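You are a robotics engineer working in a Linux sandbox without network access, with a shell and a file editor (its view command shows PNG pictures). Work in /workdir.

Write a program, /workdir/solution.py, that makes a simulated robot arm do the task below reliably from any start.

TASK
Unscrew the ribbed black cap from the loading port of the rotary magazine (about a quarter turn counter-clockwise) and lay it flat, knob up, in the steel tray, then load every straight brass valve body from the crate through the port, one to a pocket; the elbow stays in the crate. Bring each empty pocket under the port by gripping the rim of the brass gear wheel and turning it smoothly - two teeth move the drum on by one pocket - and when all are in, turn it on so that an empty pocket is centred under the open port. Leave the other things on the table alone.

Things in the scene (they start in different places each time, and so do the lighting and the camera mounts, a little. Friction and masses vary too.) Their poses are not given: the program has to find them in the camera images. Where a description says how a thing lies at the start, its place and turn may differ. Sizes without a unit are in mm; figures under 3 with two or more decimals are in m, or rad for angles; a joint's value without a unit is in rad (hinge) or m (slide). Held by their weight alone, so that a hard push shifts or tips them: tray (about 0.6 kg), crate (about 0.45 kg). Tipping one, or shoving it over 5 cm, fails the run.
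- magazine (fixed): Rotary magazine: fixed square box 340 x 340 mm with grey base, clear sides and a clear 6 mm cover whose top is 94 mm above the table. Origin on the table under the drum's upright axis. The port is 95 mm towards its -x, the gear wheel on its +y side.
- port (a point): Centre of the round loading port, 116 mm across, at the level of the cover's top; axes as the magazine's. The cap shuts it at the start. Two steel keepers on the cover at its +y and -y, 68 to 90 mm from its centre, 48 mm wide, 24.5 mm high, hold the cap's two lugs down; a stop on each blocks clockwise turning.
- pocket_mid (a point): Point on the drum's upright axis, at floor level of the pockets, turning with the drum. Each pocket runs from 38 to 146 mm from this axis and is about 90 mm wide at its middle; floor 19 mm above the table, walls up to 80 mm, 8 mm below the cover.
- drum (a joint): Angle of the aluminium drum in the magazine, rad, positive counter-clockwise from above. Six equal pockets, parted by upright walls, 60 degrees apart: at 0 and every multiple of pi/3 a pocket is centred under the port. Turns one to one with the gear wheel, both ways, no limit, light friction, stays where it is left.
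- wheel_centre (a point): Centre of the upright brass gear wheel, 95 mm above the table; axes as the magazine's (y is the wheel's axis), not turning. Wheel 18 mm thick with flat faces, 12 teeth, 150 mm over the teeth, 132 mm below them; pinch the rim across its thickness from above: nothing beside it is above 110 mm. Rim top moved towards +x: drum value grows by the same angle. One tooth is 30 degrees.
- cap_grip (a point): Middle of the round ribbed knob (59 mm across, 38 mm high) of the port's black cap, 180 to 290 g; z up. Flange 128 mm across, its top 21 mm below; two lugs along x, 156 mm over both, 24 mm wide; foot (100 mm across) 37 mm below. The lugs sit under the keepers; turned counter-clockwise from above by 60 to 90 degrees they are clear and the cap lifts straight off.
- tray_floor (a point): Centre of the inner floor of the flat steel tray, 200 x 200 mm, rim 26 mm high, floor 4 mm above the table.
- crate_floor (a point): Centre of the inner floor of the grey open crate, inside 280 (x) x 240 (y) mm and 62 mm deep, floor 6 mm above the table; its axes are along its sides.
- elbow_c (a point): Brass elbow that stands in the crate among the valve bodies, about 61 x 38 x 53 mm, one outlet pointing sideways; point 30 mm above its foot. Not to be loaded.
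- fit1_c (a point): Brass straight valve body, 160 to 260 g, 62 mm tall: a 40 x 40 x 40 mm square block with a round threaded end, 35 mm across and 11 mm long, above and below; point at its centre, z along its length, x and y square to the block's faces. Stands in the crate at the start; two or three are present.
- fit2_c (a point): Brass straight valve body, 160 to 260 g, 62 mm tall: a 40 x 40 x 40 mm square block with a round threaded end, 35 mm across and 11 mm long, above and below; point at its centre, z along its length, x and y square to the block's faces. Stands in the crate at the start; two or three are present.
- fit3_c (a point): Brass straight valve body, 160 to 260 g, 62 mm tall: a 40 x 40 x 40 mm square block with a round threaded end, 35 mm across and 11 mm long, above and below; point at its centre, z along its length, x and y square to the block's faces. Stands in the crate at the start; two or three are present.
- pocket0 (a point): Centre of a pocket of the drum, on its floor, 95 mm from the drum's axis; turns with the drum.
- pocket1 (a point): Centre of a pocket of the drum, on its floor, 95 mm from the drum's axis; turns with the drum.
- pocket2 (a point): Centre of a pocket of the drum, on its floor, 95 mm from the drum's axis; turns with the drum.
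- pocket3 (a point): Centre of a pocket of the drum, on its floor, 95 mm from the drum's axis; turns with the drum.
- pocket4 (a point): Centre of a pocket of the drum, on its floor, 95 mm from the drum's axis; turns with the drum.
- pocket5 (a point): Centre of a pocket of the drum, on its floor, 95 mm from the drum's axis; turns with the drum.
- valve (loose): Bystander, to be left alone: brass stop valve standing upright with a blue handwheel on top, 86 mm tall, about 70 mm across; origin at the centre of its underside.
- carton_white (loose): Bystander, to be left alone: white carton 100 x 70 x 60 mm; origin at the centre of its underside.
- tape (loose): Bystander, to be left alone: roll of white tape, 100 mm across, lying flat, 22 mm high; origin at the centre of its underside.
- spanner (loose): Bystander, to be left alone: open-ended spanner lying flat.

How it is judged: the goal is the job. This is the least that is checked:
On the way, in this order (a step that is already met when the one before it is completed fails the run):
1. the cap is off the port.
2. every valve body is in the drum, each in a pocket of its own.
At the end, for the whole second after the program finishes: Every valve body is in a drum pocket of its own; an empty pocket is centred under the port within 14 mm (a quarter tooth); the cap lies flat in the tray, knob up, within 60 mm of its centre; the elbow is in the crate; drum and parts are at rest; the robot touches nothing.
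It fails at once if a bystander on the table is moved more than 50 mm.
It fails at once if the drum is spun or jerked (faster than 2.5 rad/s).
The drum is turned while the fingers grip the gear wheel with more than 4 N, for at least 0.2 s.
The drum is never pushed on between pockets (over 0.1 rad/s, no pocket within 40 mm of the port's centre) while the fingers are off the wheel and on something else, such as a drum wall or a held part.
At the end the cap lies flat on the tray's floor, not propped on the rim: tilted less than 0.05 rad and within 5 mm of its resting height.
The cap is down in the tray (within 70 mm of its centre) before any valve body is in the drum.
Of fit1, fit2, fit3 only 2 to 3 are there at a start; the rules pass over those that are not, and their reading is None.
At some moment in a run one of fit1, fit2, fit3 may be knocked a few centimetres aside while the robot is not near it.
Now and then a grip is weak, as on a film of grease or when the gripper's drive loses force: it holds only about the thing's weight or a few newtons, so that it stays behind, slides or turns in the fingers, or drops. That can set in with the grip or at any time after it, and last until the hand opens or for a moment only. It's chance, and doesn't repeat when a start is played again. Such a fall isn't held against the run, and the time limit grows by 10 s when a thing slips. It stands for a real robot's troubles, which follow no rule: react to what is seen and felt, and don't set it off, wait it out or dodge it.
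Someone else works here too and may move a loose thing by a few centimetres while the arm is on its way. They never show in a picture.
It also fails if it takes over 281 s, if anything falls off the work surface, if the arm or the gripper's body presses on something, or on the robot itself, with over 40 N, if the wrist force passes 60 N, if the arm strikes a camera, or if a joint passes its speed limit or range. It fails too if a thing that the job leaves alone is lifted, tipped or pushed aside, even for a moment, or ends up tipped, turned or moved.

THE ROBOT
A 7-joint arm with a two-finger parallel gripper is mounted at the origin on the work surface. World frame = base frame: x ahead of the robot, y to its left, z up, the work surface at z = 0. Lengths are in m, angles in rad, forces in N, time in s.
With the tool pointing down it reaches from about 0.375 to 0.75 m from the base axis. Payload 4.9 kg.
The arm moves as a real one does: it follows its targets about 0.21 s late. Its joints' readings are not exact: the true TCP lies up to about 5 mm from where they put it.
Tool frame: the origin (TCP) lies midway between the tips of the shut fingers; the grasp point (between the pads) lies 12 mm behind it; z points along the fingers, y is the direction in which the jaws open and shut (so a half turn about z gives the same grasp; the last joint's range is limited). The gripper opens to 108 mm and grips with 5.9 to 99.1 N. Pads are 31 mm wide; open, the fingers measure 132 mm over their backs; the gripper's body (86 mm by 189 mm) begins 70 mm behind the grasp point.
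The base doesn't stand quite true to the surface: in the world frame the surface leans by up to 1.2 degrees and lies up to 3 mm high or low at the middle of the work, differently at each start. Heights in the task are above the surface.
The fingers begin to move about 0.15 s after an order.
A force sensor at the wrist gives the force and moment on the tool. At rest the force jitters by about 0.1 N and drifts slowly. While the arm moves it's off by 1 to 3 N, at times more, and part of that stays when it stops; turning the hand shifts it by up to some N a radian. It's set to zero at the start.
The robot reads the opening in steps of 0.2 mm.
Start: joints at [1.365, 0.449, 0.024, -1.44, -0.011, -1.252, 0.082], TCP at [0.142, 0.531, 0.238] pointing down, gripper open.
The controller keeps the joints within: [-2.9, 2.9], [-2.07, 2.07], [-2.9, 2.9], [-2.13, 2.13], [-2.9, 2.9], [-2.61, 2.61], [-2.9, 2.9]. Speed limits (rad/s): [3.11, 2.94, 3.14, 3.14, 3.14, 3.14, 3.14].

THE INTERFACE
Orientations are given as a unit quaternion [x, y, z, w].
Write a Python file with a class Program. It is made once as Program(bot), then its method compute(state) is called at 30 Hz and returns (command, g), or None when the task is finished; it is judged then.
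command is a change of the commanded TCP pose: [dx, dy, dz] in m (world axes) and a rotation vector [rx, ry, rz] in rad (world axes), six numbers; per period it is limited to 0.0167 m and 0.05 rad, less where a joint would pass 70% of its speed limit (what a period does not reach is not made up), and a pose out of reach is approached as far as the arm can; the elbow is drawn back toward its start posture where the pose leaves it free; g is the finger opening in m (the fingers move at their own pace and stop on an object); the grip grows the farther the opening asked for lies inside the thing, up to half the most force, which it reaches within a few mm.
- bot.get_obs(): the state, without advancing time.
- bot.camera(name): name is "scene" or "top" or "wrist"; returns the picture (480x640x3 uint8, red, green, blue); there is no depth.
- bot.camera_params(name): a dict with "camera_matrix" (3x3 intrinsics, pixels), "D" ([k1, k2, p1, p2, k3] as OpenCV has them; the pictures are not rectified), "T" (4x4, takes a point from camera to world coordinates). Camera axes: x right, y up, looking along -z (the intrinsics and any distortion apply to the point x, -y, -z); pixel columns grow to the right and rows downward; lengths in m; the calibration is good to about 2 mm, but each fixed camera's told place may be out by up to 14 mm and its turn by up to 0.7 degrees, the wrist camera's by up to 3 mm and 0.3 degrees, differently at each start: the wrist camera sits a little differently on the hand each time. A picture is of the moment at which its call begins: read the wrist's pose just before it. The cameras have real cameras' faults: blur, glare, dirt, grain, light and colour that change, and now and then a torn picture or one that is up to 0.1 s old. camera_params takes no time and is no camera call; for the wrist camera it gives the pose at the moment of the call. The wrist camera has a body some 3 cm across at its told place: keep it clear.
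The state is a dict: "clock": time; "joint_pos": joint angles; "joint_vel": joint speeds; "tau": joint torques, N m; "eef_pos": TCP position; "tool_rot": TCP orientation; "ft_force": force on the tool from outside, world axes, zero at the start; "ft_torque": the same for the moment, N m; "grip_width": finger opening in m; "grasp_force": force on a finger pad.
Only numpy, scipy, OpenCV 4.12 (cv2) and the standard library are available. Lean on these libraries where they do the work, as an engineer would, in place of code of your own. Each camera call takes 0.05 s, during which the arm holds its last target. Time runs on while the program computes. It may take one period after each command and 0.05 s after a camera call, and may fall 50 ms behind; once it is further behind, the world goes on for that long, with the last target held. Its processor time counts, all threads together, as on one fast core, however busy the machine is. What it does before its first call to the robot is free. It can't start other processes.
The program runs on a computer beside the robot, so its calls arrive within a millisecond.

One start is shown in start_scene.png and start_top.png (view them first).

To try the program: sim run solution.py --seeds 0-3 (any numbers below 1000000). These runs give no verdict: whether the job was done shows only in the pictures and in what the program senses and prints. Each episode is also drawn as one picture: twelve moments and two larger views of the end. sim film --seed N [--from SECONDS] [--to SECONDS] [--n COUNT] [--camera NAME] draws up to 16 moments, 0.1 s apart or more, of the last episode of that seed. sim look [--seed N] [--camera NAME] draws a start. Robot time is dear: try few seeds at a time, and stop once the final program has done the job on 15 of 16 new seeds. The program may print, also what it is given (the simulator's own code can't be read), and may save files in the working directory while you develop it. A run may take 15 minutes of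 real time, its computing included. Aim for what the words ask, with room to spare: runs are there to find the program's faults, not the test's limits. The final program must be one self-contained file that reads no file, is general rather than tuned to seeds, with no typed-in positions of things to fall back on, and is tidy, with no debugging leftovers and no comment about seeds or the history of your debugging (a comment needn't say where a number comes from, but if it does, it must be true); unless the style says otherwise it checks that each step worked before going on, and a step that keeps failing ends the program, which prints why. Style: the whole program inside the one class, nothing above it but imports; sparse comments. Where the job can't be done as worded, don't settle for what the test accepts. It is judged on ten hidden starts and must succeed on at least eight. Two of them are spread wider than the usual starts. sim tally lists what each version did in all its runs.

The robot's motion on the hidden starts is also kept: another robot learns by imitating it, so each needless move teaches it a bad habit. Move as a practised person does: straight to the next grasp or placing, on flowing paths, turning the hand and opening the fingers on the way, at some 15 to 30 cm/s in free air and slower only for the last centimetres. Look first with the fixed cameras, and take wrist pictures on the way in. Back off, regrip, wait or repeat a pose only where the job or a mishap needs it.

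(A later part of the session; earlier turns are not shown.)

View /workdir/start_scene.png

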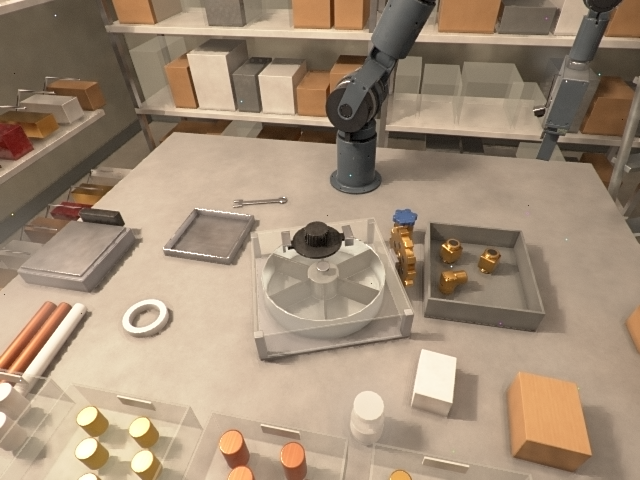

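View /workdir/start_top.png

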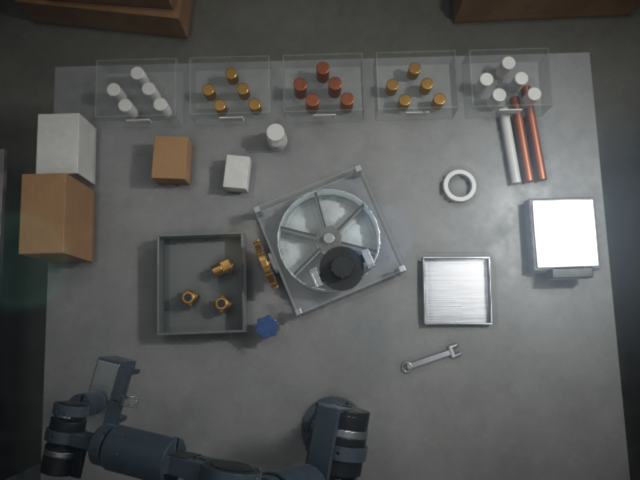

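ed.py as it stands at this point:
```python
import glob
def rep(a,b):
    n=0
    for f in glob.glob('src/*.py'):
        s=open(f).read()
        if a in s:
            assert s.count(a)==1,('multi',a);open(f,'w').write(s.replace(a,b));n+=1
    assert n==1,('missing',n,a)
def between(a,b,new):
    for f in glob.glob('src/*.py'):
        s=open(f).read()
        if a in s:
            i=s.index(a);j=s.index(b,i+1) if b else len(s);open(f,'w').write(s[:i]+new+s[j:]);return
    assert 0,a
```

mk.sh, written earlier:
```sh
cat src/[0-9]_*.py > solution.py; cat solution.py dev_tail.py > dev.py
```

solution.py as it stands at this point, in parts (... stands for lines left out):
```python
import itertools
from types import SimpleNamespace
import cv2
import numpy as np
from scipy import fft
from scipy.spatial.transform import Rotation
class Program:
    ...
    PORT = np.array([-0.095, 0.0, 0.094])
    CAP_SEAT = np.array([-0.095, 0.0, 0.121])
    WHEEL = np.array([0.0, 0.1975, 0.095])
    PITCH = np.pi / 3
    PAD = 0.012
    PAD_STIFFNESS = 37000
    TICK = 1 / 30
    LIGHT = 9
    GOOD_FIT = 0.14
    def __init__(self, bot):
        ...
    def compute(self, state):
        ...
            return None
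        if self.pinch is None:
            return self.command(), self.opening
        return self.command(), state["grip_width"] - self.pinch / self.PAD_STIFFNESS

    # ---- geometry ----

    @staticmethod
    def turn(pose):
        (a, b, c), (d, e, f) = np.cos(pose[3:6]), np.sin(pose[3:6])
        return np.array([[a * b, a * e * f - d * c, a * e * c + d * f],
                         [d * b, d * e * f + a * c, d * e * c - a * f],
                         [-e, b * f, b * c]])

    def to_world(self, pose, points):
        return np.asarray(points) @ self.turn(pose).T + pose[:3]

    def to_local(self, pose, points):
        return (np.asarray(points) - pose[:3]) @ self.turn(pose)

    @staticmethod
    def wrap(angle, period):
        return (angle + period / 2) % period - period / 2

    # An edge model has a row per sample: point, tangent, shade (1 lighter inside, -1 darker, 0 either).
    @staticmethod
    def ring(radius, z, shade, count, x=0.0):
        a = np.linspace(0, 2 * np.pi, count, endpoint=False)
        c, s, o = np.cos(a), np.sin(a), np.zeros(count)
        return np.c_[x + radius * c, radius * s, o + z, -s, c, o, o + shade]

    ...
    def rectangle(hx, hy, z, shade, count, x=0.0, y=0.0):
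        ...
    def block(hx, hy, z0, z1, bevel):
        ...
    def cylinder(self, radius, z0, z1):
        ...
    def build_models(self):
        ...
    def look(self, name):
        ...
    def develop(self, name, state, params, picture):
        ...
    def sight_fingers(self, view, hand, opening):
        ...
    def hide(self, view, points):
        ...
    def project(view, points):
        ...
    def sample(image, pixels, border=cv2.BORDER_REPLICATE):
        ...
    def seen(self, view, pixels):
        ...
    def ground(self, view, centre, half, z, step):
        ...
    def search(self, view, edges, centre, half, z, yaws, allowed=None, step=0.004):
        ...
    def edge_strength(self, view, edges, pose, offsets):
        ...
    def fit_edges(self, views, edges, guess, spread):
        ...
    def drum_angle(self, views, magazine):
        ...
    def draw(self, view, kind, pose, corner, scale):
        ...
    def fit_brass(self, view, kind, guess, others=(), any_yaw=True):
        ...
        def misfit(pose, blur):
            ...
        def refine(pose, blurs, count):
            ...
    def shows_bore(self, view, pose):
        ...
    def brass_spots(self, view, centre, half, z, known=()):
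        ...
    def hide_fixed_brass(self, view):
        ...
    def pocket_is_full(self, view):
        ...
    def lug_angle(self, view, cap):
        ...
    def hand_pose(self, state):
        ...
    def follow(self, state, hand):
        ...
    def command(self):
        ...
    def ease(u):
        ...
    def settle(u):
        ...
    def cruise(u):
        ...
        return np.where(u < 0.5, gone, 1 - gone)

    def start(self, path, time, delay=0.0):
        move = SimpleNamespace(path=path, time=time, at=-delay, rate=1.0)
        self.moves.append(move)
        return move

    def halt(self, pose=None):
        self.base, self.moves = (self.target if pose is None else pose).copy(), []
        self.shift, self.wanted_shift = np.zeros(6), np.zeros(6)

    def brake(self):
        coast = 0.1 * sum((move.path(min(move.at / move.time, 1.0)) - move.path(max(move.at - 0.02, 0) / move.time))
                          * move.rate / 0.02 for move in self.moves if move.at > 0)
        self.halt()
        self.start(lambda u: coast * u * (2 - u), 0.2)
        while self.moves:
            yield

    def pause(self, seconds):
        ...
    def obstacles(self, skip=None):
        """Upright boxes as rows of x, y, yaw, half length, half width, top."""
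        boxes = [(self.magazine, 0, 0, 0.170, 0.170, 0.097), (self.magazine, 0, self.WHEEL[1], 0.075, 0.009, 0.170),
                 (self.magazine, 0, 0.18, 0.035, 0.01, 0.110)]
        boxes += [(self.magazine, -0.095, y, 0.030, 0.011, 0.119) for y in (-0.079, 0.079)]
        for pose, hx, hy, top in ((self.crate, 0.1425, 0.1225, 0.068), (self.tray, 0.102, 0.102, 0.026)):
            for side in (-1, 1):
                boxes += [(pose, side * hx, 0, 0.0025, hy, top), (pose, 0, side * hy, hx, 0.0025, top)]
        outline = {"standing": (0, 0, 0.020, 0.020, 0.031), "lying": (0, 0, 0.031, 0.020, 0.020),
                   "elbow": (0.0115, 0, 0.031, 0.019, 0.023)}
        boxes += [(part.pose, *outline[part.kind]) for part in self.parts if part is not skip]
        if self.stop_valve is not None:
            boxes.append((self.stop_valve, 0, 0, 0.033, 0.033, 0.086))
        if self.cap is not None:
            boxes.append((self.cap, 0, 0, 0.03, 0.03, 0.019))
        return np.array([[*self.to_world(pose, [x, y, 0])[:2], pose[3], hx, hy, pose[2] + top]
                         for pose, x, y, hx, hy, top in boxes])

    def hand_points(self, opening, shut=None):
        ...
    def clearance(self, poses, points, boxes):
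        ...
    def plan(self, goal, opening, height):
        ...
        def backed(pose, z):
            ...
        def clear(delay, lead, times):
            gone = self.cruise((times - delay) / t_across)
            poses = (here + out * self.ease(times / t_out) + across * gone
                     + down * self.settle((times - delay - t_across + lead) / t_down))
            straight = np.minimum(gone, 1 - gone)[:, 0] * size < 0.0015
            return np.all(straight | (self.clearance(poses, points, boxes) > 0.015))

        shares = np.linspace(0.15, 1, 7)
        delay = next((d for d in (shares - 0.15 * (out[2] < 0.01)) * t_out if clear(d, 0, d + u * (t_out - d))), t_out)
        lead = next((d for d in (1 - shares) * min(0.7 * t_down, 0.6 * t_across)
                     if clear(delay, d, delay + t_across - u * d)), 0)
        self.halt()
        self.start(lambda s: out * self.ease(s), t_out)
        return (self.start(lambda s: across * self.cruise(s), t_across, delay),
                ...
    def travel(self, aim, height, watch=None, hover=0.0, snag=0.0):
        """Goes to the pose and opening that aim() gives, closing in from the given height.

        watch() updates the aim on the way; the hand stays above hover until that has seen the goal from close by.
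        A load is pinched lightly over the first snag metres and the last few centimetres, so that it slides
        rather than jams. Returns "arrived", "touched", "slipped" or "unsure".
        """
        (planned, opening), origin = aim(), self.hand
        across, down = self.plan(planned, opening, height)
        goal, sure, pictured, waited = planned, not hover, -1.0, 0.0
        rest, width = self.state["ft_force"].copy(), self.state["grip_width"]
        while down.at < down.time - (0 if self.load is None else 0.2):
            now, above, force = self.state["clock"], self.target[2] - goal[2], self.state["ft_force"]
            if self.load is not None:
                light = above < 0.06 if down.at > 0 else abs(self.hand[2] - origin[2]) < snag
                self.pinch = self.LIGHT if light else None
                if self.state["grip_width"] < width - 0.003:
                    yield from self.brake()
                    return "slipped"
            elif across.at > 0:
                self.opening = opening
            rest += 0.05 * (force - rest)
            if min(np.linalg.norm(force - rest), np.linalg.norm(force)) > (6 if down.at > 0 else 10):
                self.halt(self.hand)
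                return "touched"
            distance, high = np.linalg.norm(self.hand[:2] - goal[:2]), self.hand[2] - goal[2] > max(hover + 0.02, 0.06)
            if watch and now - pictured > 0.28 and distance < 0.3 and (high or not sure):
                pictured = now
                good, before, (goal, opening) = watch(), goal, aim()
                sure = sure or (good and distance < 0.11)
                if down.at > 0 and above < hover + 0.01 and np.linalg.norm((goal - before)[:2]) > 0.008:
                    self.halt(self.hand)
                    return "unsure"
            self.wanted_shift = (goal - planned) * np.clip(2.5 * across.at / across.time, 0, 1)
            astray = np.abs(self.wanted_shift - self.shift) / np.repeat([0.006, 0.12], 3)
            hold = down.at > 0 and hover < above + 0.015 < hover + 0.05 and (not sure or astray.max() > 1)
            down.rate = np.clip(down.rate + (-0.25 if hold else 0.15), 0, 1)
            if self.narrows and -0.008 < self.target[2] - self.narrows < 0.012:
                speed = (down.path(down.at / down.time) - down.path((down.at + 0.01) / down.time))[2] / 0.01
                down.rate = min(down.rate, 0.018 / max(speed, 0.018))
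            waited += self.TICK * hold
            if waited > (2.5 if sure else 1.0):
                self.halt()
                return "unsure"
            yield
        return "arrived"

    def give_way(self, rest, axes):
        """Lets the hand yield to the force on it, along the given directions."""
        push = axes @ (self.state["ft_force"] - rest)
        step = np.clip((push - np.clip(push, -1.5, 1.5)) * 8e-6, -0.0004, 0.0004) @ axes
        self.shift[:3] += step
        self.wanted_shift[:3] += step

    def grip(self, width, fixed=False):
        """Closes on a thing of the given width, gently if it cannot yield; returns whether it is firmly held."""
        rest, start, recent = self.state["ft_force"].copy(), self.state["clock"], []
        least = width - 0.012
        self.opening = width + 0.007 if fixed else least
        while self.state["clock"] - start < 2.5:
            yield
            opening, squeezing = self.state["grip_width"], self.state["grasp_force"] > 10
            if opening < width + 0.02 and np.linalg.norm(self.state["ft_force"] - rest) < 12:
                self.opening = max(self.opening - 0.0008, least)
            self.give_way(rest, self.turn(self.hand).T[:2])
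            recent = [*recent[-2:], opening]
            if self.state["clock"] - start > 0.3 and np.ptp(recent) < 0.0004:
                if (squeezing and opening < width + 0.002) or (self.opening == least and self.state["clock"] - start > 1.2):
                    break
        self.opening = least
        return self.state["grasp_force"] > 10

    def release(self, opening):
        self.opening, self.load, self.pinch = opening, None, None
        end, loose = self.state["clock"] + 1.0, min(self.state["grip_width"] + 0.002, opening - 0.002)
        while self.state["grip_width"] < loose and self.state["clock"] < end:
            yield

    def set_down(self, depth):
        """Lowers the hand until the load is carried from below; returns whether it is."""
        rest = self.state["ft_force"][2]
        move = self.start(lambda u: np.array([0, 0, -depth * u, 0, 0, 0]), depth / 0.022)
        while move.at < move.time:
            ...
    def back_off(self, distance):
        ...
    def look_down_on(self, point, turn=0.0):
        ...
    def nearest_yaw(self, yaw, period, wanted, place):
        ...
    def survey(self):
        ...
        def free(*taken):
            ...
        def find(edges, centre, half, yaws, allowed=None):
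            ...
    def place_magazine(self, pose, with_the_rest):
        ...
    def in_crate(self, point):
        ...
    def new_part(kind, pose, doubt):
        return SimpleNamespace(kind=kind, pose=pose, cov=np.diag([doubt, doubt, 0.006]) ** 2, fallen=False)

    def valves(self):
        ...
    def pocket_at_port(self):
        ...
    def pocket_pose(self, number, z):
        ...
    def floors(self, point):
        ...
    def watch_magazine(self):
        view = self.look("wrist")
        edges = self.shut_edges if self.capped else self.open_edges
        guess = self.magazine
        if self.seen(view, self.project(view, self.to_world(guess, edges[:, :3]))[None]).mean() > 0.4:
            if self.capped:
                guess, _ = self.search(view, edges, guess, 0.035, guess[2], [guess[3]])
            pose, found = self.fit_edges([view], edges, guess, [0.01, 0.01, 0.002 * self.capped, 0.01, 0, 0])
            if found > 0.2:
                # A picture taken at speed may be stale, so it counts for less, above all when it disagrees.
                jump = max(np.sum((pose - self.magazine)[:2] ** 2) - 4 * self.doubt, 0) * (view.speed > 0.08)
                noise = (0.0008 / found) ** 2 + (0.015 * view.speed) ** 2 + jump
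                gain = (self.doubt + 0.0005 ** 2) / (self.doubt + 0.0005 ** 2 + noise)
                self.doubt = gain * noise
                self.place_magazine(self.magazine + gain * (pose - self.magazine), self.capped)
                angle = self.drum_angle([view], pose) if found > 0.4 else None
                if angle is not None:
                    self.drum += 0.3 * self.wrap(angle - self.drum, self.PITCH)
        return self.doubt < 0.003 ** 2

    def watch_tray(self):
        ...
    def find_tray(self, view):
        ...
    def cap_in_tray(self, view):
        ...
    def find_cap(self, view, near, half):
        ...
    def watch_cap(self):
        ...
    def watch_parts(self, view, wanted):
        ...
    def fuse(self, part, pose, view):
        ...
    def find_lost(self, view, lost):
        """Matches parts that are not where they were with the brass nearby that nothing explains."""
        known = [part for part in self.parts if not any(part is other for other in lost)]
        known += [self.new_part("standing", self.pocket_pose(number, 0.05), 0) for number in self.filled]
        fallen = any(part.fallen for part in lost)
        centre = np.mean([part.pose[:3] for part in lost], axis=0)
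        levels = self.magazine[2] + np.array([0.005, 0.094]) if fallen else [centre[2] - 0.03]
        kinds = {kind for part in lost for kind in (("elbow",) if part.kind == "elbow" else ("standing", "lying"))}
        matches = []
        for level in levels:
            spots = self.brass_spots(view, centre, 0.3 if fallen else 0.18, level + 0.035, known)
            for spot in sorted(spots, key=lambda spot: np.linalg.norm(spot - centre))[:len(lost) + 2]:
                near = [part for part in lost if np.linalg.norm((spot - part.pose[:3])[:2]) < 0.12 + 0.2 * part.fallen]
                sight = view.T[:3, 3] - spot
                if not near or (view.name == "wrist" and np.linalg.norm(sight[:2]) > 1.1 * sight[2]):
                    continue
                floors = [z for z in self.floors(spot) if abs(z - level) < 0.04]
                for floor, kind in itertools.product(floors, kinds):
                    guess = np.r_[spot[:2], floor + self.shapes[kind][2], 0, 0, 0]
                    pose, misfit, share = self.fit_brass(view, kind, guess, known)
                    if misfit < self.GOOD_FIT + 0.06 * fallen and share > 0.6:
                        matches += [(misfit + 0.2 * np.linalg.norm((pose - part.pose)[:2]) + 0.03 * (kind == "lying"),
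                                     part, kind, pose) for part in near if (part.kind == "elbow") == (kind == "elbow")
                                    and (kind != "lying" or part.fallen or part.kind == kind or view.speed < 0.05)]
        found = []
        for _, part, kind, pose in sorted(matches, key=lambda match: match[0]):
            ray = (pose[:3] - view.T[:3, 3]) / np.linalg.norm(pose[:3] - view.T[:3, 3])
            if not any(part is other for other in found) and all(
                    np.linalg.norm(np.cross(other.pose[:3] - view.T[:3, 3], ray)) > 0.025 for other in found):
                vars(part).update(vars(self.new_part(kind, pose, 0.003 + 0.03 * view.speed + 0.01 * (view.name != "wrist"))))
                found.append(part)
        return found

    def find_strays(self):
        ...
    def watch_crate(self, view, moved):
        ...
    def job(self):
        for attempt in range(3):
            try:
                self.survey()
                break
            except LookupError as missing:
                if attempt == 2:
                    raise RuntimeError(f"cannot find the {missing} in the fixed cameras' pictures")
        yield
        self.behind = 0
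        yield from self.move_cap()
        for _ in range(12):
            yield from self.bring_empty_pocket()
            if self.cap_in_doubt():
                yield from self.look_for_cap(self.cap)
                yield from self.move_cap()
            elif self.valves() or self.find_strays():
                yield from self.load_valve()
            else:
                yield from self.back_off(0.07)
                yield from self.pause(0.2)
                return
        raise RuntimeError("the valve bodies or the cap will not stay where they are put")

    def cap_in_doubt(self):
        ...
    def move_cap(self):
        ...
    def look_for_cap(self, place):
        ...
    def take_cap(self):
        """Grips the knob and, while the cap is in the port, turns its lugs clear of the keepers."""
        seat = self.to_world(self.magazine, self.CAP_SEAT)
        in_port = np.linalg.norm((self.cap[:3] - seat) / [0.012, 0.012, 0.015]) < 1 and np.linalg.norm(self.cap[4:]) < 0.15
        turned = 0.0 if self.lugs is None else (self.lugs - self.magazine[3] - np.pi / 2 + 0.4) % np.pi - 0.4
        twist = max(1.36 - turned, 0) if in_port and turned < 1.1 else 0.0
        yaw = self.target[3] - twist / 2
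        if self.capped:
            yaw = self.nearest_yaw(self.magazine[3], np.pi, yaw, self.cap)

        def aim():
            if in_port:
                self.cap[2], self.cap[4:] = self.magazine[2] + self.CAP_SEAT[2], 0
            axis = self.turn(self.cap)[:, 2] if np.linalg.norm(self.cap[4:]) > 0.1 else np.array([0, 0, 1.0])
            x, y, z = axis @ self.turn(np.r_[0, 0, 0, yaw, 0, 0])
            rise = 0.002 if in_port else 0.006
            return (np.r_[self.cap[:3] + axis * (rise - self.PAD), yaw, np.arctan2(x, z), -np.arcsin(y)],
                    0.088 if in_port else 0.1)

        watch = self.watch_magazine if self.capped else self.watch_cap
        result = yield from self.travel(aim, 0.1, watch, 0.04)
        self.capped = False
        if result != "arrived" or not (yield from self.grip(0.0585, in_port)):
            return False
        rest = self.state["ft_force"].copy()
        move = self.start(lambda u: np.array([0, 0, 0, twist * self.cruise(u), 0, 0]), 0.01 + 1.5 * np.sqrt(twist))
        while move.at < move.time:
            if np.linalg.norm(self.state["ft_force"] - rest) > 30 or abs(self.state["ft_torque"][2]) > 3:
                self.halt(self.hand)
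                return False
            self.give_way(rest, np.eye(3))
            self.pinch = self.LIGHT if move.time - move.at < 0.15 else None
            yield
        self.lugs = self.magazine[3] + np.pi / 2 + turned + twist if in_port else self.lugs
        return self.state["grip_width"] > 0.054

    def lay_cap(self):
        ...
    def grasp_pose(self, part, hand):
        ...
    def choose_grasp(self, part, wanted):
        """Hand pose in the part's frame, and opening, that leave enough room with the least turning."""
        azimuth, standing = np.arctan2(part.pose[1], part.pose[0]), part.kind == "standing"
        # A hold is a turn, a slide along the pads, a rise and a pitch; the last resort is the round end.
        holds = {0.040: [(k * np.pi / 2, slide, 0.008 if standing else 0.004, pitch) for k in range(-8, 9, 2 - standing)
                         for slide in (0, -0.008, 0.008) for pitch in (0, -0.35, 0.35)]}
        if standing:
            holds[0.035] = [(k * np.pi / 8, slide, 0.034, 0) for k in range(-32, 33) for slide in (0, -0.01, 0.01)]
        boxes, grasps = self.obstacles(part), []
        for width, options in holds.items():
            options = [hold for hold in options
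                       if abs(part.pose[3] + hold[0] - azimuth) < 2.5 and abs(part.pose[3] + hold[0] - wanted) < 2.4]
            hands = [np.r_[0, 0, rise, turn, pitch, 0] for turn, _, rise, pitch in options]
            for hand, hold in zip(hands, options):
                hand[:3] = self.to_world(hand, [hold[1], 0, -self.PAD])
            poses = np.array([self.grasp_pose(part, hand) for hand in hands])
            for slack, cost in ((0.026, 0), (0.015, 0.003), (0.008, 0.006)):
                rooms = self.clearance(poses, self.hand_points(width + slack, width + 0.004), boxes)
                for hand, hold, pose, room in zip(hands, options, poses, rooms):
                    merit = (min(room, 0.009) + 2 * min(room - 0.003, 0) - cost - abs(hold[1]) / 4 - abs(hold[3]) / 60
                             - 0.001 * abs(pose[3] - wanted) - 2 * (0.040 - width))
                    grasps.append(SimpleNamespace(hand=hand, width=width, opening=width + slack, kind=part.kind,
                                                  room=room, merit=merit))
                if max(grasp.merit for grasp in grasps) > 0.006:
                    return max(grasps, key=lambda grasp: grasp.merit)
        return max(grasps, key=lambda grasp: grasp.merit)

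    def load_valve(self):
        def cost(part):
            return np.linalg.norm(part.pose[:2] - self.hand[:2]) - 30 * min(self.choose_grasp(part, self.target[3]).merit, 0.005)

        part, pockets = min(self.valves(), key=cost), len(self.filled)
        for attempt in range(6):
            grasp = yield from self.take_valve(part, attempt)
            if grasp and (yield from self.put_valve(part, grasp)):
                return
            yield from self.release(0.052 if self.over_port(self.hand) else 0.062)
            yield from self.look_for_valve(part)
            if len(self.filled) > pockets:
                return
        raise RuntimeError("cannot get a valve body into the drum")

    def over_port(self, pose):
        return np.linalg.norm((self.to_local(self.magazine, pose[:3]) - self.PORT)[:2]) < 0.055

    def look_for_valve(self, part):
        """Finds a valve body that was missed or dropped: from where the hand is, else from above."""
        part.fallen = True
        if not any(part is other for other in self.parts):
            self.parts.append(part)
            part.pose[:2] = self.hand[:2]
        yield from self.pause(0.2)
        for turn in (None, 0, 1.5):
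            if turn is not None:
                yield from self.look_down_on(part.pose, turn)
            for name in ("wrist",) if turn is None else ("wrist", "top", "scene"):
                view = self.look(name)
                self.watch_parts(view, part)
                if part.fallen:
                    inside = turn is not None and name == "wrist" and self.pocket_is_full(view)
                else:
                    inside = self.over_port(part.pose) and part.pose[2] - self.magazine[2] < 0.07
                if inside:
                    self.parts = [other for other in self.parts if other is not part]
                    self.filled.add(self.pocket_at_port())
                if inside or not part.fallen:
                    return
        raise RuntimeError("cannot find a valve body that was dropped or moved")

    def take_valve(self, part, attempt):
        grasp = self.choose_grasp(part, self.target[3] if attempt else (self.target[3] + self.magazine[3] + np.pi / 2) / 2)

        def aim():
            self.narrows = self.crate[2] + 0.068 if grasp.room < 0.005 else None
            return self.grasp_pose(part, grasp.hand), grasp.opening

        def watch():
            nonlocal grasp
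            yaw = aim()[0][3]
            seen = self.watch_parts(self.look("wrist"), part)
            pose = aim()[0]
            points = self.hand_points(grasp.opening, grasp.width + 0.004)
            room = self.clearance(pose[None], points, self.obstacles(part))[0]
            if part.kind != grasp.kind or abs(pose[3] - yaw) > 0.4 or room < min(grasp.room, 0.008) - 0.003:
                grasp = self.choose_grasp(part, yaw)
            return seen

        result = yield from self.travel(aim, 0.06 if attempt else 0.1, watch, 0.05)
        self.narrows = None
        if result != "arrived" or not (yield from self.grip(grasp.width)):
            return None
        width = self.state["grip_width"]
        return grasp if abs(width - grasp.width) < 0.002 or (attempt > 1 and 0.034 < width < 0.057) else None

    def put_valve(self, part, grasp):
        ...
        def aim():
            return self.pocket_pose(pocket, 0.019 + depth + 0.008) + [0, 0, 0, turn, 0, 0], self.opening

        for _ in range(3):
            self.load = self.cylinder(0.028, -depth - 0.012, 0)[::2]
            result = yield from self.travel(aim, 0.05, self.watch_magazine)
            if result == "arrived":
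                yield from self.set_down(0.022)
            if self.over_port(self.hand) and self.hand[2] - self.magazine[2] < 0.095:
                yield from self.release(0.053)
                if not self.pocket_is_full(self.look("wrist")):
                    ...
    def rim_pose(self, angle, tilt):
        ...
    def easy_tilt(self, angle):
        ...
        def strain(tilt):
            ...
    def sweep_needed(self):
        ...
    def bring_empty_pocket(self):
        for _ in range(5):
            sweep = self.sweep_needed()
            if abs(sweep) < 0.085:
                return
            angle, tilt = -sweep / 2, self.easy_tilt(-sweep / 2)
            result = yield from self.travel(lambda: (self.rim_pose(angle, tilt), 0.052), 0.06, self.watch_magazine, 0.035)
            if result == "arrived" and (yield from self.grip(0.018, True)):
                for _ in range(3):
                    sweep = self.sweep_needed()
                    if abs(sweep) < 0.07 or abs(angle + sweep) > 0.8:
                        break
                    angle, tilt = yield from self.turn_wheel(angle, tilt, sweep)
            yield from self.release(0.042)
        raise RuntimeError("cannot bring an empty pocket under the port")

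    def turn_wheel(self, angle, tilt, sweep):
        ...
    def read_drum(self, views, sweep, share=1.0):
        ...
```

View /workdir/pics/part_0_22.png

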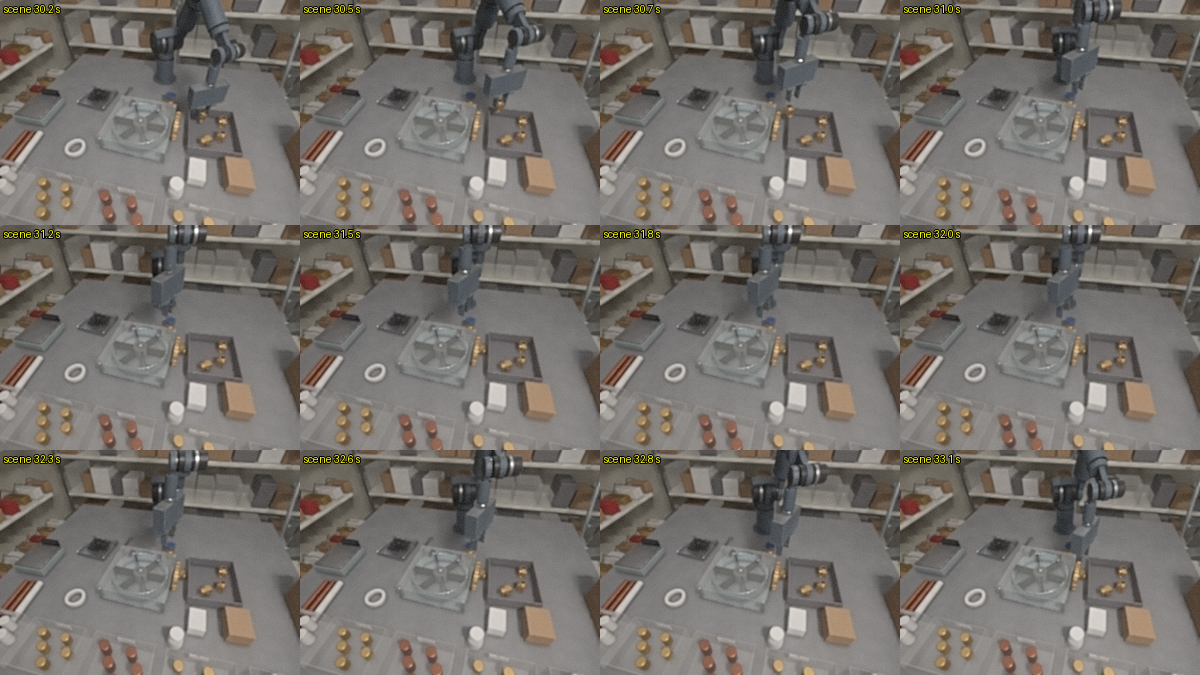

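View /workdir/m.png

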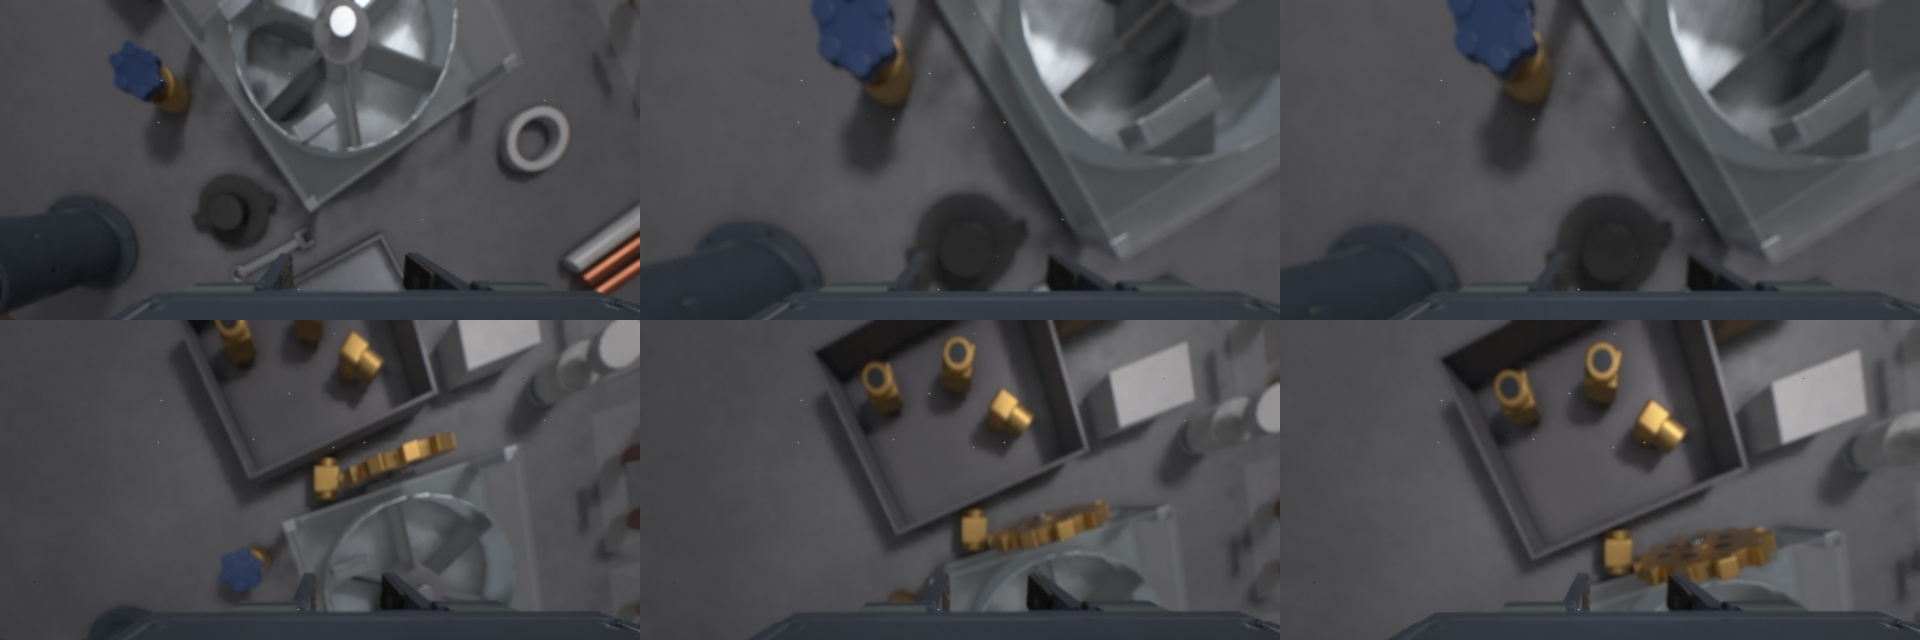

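```bash
cd /workdir; rm -rf runs/*; python3 - <<'E'
from ed import *
rep("""        boxes = [(self.magazine, 0, 0, 0.170, 0.170, 0.097), (self.magazine, 0, self.WHEEL[1], 0.075, 0.009, 0.170),
                 (self.magazine, 0, 0.18, 0.035, 0.01, 0.110)]
""","""        boxes = [(self.magazine, 0, 0, 0.170, 0.170, 0.095), (self.magazine, 0, 0.18, 0.035, 0.01, 0.110)]
        boxes += [(self.magazine, 0, self.WHEEL[1], half, 0.01, top)
                  for half, top in ((0.075, 0.133), (0.065, 0.155), (0.045, 0.170))]
""")
rep("""        self.halt()
        self.start(lambda u: coast * u * (2 - u), 0.2)""","""        self.halt()
        if self.target[2] < self.hand[2]:
            self.base[2], coast[2] = self.hand[2] + 0.005, 0
        self.start(lambda u: coast * u * (2 - u), 0.2)""")
rep("""        coast = 0.1 * sum((move.path(min(move.at / move.time, 1.0)) - move.path(max(move.at - 0.02, 0) / move.time))
                          * move.rate / 0.02 for move in self.moves if move.at > 0)
""","""        \"\"\"Coasts to a stop, but stops going down at once.\"\"\"
        coast = 0.1 * sum((self.velocity(move) * move.rate for move in self.moves), np.zeros(6))
""")
rep("""    def halt(self""","""    @staticmethod
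    def velocity(move):
        before, after = (move.path(np.clip((move.at + step) / move.time, 0, 1)) for step in (0, 0.01))
        return (after - before) / 0.01

    def halt(self""")
rep("""                speed = (down.path(down.at / down.time) - down.path((down.at + 0.01) / down.time))[2] / 0.01
                down.rate = min(down.rate, 0.018 / max(speed, 0.018))""","""                down.rate = min(down.rate, 0.018 / max(-self.velocity(down)[2], 0.018))""")
rep("""                if self.state["grip_width"] < width - 0.003:""","""                if self.state["grip_width"] < width - 0.003 or self.state["grasp_force"] < 0.2:""")
rep("""                good, before, (goal, opening) = watch(), goal, aim()
""","""                good, before, (goal, opening) = watch(), goal, aim()
                if goal is None:
                    yield from self.brake()
                    return "unsure"
""")
between("    def grip(self","    def release",'''    def grip(self, width, fixed=False):
        """Closes on a thing of the given width, gently if it cannot yield; returns whether it is firmly held."""
        rest, least = self.state["ft_force"].copy(), width - 0.012
        for second_try in (False, True):
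            start, recent = self.state["clock"], []
            self.opening = width + 0.007 if fixed else least
            while self.state["clock"] - start < 2.5:
                yield
                opening, elapsed = self.state["grip_width"], self.state["clock"] - start
                if opening < width + 0.02 and np.linalg.norm(self.state["ft_force"] - rest) < 12:
                    self.opening = max(self.opening - 0.0008, least)
                self.give_way(rest, self.turn(self.hand).T[:2])
                recent = [*recent[-2:], opening]
                firm = self.state["grasp_force"] > 10
                if elapsed > 0.3 and np.ptp(recent) < 0.0004 and (
                        (firm and opening < width + 0.002) or (self.opening == least and elapsed > 1.2)):
                    break
            self.opening = least
            if firm or second_try or opening < width - 0.004:
                return firm
            yield from self.release(width + 0.01)
            yield from self.pause(0.15)

''')
# cap
rep("""        if self.capped:
            yaw = self.nearest_yaw(self.magazine[3], np.pi, yaw, self.cap)

        def aim():
            if in_port:
                self.cap[2], self.cap[4:] = self.magazine[2] + self.CAP_SEAT[2], 0
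            axis""","""        if self.capped:
            yaw = self.nearest_yaw(self.magazine[3], np.pi, yaw, self.cap)

        def pose_at(yaw):
            if in_port:
                self.cap[2], self.cap[4:] = self.magazine[2] + self.CAP_SEAT[2], 0
            else:
                self.cap[2] = max(self.cap[2], self.magazine[2] + 0.037)
                self.narrows = self.cap[2] + 0.002
            axis""")
between("            return (np.r_[self.cap[:3] + axis","        if result != \"arrived\" or not (yield from self.grip(0.0585",'''            return np.r_[self.cap[:3] + axis * (rise - self.PAD), yaw, np.arctan2(x, z), -np.arcsin(y)]

        opening = 0.088 if in_port else 0.096
        if not in_port:
            yaws = [self.nearest_yaw(yaw + turn, np.pi, yaw, self.cap) for turn in np.arange(12) * np.pi / 12]
            rooms = self.clearance(np.array([pose_at(y) for y in yaws]), self.hand_points(opening), self.obstacles(self.cap))
            if rooms.max() < 0.002:
                raise RuntimeError("there is no room to grip the cap where it has fallen")
            yaw = yaws[np.argmax(np.minimum(rooms, 0.015) - 0.002 * np.abs(np.array(yaws) - yaw))]
        watch = self.watch_magazine if self.capped else self.watch_cap
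        result = yield from self.travel(lambda: (pose_at(yaw), opening), 0.1, watch, 0.04)
        self.capped, self.narrows = False, None
''')
rep("        if self.cap is not None:\n            boxes","        if self.cap is not None and self.cap is not skip:\n            boxes")
# valves
rep("""            holds[0.035] = [(k * np.pi / 8, slide, 0.034, 0) for k in range(-32, 33) for slide in (0, -0.01, 0.01)]
""","""            holds[0.035] = [(k * np.pi / 8, slide, 0.034, 0) for k in range(-32, 33) for slide in (0, -0.01, 0.01)]
        else:
            holds[0.062] = [(turn + np.pi / 2, *rest) for turn, *rest in holds[0.040]]
""")
rep("""        holds = {0.040: [(k * np.pi / 2, slide, 0.008 if standing else 0.004, pitch) for k in range(-8, 9, 2 - standing)
                         for slide in (0, -0.008, 0.008) for pitch in (0, -0.35, 0.35)]}""","""        holds = {0.040: list(itertools.product(np.arange(-8, 9, 1 if standing else 2) * np.pi / 2, (0, -0.008, 0.008),
                                               (0.008,) if standing else (0.006, 0.017), (0, -0.35, 0.35)))}""")
rep("a rise and a pitch; the last resort is the round end.","a rise and a pitch. The round ends are the last resort.")
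rep("- 0.001 * abs(pose[3] - wanted) - 2 * (0.040 - width))","- 0.001 * abs(pose[3] - wanted) - 0.01 * (width != 0.040) - hold[2] / 20)")
between("    def load_valve","    def over_port",'''    def load_valve(self):
        def cost(part):
            return np.linalg.norm(part.pose[:2] - self.hand[:2]) - 30 * min(self.choose_grasp(part, self.target[3]).merit, 0.004)

        part = min(self.valves(), key=cost)
        part.tries += 1
        if part.tries > 6:
            raise RuntimeError("a valve body keeps being missed or dropped")
        grasp = yield from self.take_valve(part)
        if not grasp or not (yield from self.put_valve(part, grasp)):
            yield from self.release(min(self.state["grip_width"] + 0.013, 0.075))
            yield from self.look_for_valve(part)

''')
rep("cov=np.diag([doubt, doubt, 0.006]) ** 2, fallen=False)","cov=np.diag([doubt, doubt, 0.006]) ** 2, fallen=False, tries=0)")
rep("""                vars(part).update(vars(self.new_part(kind, pose, 0.003 + 0.03 * view.speed + 0.01 * (view.name != "wrist"))))""",
"""                doubt = 0.003 + 0.03 * view.speed + 0.01 * (view.name != "wrist")
                vars(part).update(vars(self.new_part(kind, pose, doubt)), tries=part.tries)""")
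rep("""    def take_valve(self, part, attempt):
        grasp = self.choose_grasp(part, self.target[3] if attempt else (self.target[3] + self.magazine[3] + np.pi / 2) / 2)
""","""    def take_valve(self, part):
        again = part.tries > 1
        grasp = self.choose_grasp(part, self.target[3] if again else (self.target[3] + self.magazine[3] + np.pi / 2) / 2)
        if grasp.room < 0.001:
            yield from self.look_down_on(part.pose)
            self.watch_parts(self.look("wrist"), part)
            grasp = self.choose_grasp(part, self.target[3])
            if grasp.room < 0.001:
                raise RuntimeError("there is no room to grip a valve body where it lies")
""")
rep("return self.grasp_pose(part, grasp.hand), grasp.opening","return self.grasp_pose(part, grasp.hand) if grasp.room >= 0.001 else None, grasp.opening")
rep("0.06 if attempt else 0.1","0.06 if again else 0.1")
rep("(attempt > 1 and 0.034","(part.tries > 2 and 0.034")
rep("room < min(grasp.room, 0.008) - 0.003:","room < max(min(grasp.room, 0.008) - 0.003, 0.001):")
rep("""                yield from self.release(0.053)
""","""                yield from self.release(grasp.width + (0.013 if grasp.width < 0.05 else 0.007))
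""")
rep("""            yield from self.pause(0.2)
            if self.state["grip_width"] < 0.033:""","""            yield from self.pause(0.15)
            if self.state["grasp_force"] < 1:""")
rep("for _ in range(12):\n            yield from self.bring","for _ in range(25):\n            yield from self.bring")
rep("""                    if abs(sweep) < 0.07 or abs(angle + sweep) > 0.8:""","""                    if abs(sweep) < 0.07 or abs(angle + sweep) > 0.8 or self.state["grasp_force"] < 6:""")
rep("rise = 0.002 if in_port else 0.006","rise = 0.002 if in_port else 0.005")
rep("self.cap[2] + 0.002\n","self.cap[2] - 0.002\n")
E
. ./mkf.sh; sh mk.sh; python3 - <<'E'
import pickle,glob,numpy as np
for f in glob.glob('/workdir/old/*/log.pkl'):
    log,_=pickle.load(open(f,'rb'));print(sorted(round(l[0]['grasp_force']) for l in log if 0<l[0]['grip_width']-l[2]<.0003 and l[0]['grip_width']>.03)[:12])
E
mkf fa.py "[('lay_cap','z>.125',.3,.002),('put_valve','z>.05',.3,.002),('put_valve','dp<.17',.3,.002),('put_valve','dp<.03',.3,.002),('put_valve','z>.04',.25,.001)]"
mkf fb.py "[('lay_cap','tv<.13',.3,.002),('put_valve','y<.4 and z>.1',.3,.002),('turn_wheel','t>1.0',.6,.001),('put_valve','dp<.12',.3,.002)]"
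(sim run fa.py --seeds 22; sim run fb.py --seeds 6) | grep -v drawn; show(){ for r in runs/*; do echo $r; grep -vE '  \. |release|back_off|brake|set_down|grip True|travel arr' $r/log.txt | sed 's/shift.*\] w/w/' | cut -c1-170; done; }; declare -f show >> mkf.sh; show
```

```text
[0, 0, 0, 0, 0, 0, 10, 10, 10, 10, 10, 10]
[0, 0, 0, 0, 0, 0, 12, 12, 12, 12, 12, 12]
[0, 0, 0, 0, 0, 0, 0, 0, 11, 11, 11, 11]
[0, 0, 0, 0, 0, 0, 0, 0, 0, 0, 10, 10]
seed 22: ran (10.37 s, 0.2 s of it while the program computed)
  peaks (forces smoothed over 0.04 s; joint_speed as a share of its limit): {'wrist_N': 3.18, 'joint_speed': 0.31}
  printed:
    Stopped: there is no room to grip the cap where it has fallen
    id 45041 t 8.9 filled set() drum -22.8
1 run
seed 6: ran (26.1 s, 0.3 s of it while the program computed)
  peaks (forces smoothed over 0.04 s; joint_speed as a share of its limit): {'wrist_N': 11.29, 'joint_speed': 0.44}; upsets: ['fit2 knocked at 21.3 s']
  printed:
    Stopped: cannot find a valve body that was dropped or moved
    id 96275 t 24.5 filled set() drum 1.5
1 run
runs/45041
  6.77 take_cap True 6.3s hand [ 0.479 -0.038  0.111  1.267 -0.001] w 58.4 gf 49 Fmax 3 drum -22.8
  7.20 FAULT lay_cap z>.125 [-0.095  0.     0.128]
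  7.60 travel slipped 0.8s hand [ 0.473 -0.056  0.176  1.282 -0.   ] w 60.6 gf 0 Fmax 4 drum -22.8
  7.60 lay_cap False 0.8s hand [ 0.473 -0.056  0.176  1.282 -0.   ] w 60.6 gf 0 Fmax 4 drum -22.8
  8.87 look_for_cap None 1.0s hand [ 0.467 -0.069  0.249  1.257 -0.   ] w 94.9 gf 0 Fmax 1 drum -22.8
runs/96275
  6.97 take_cap True 6.4s hand [ 0.535 -0.01   0.112  1.535 -0.001] w 58.4 gf 50 Fmax 3 drum -29.2
  8.78 FAULT lay_cap tv<.13 [-0.174 -0.271  0.178]
  9.18 travel slipped 2.2s hand [ 0.503 -0.39   0.147  0.646  0.004] w 60.4 gf 0 Fmax 4 drum -29.2
  9.18 lay_cap False 2.2s hand [ 0.503 -0.39   0.147  0.646  0.004] w 60.4 gf 0 Fmax 4 drum -29.2
 10.55 look_for_cap None 1.1s hand [ 0.504 -0.409  0.249  0.597  0.   ] w 94.9 gf 0 Fmax 2 drum -29.2
 16.33 turn_wheel [0.247 0.25 ] 1.5s hand [0.596 0.206 0.14  0.215 0.251] w 18.0 gf 20 Fmax 11 drum 1.5
 19.87 take_valve grasp [ 0.     0.    -0.004  0.     0.   ] open 66 room 17.3 3.2s hand [ 0.436  0.391  0.034  0.905 -0.   ] w 39.9 gf 49 Fmax 3 drum 1.5
 20.60 FAULT put_valve y<.4 and z>.1 [-0.105  0.387  0.105]
 21.00 travel slipped 1.1s hand [ 0.467  0.276  0.198  1.161 -0.004] w 41.8 gf 0 Fmax 4 drum 1.5
 21.17 put_valve False 1.3s hand [ 0.471  0.257  0.211  1.201 -0.004] w 35.5 gf 0 Fmax 4 drum 1.5
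```

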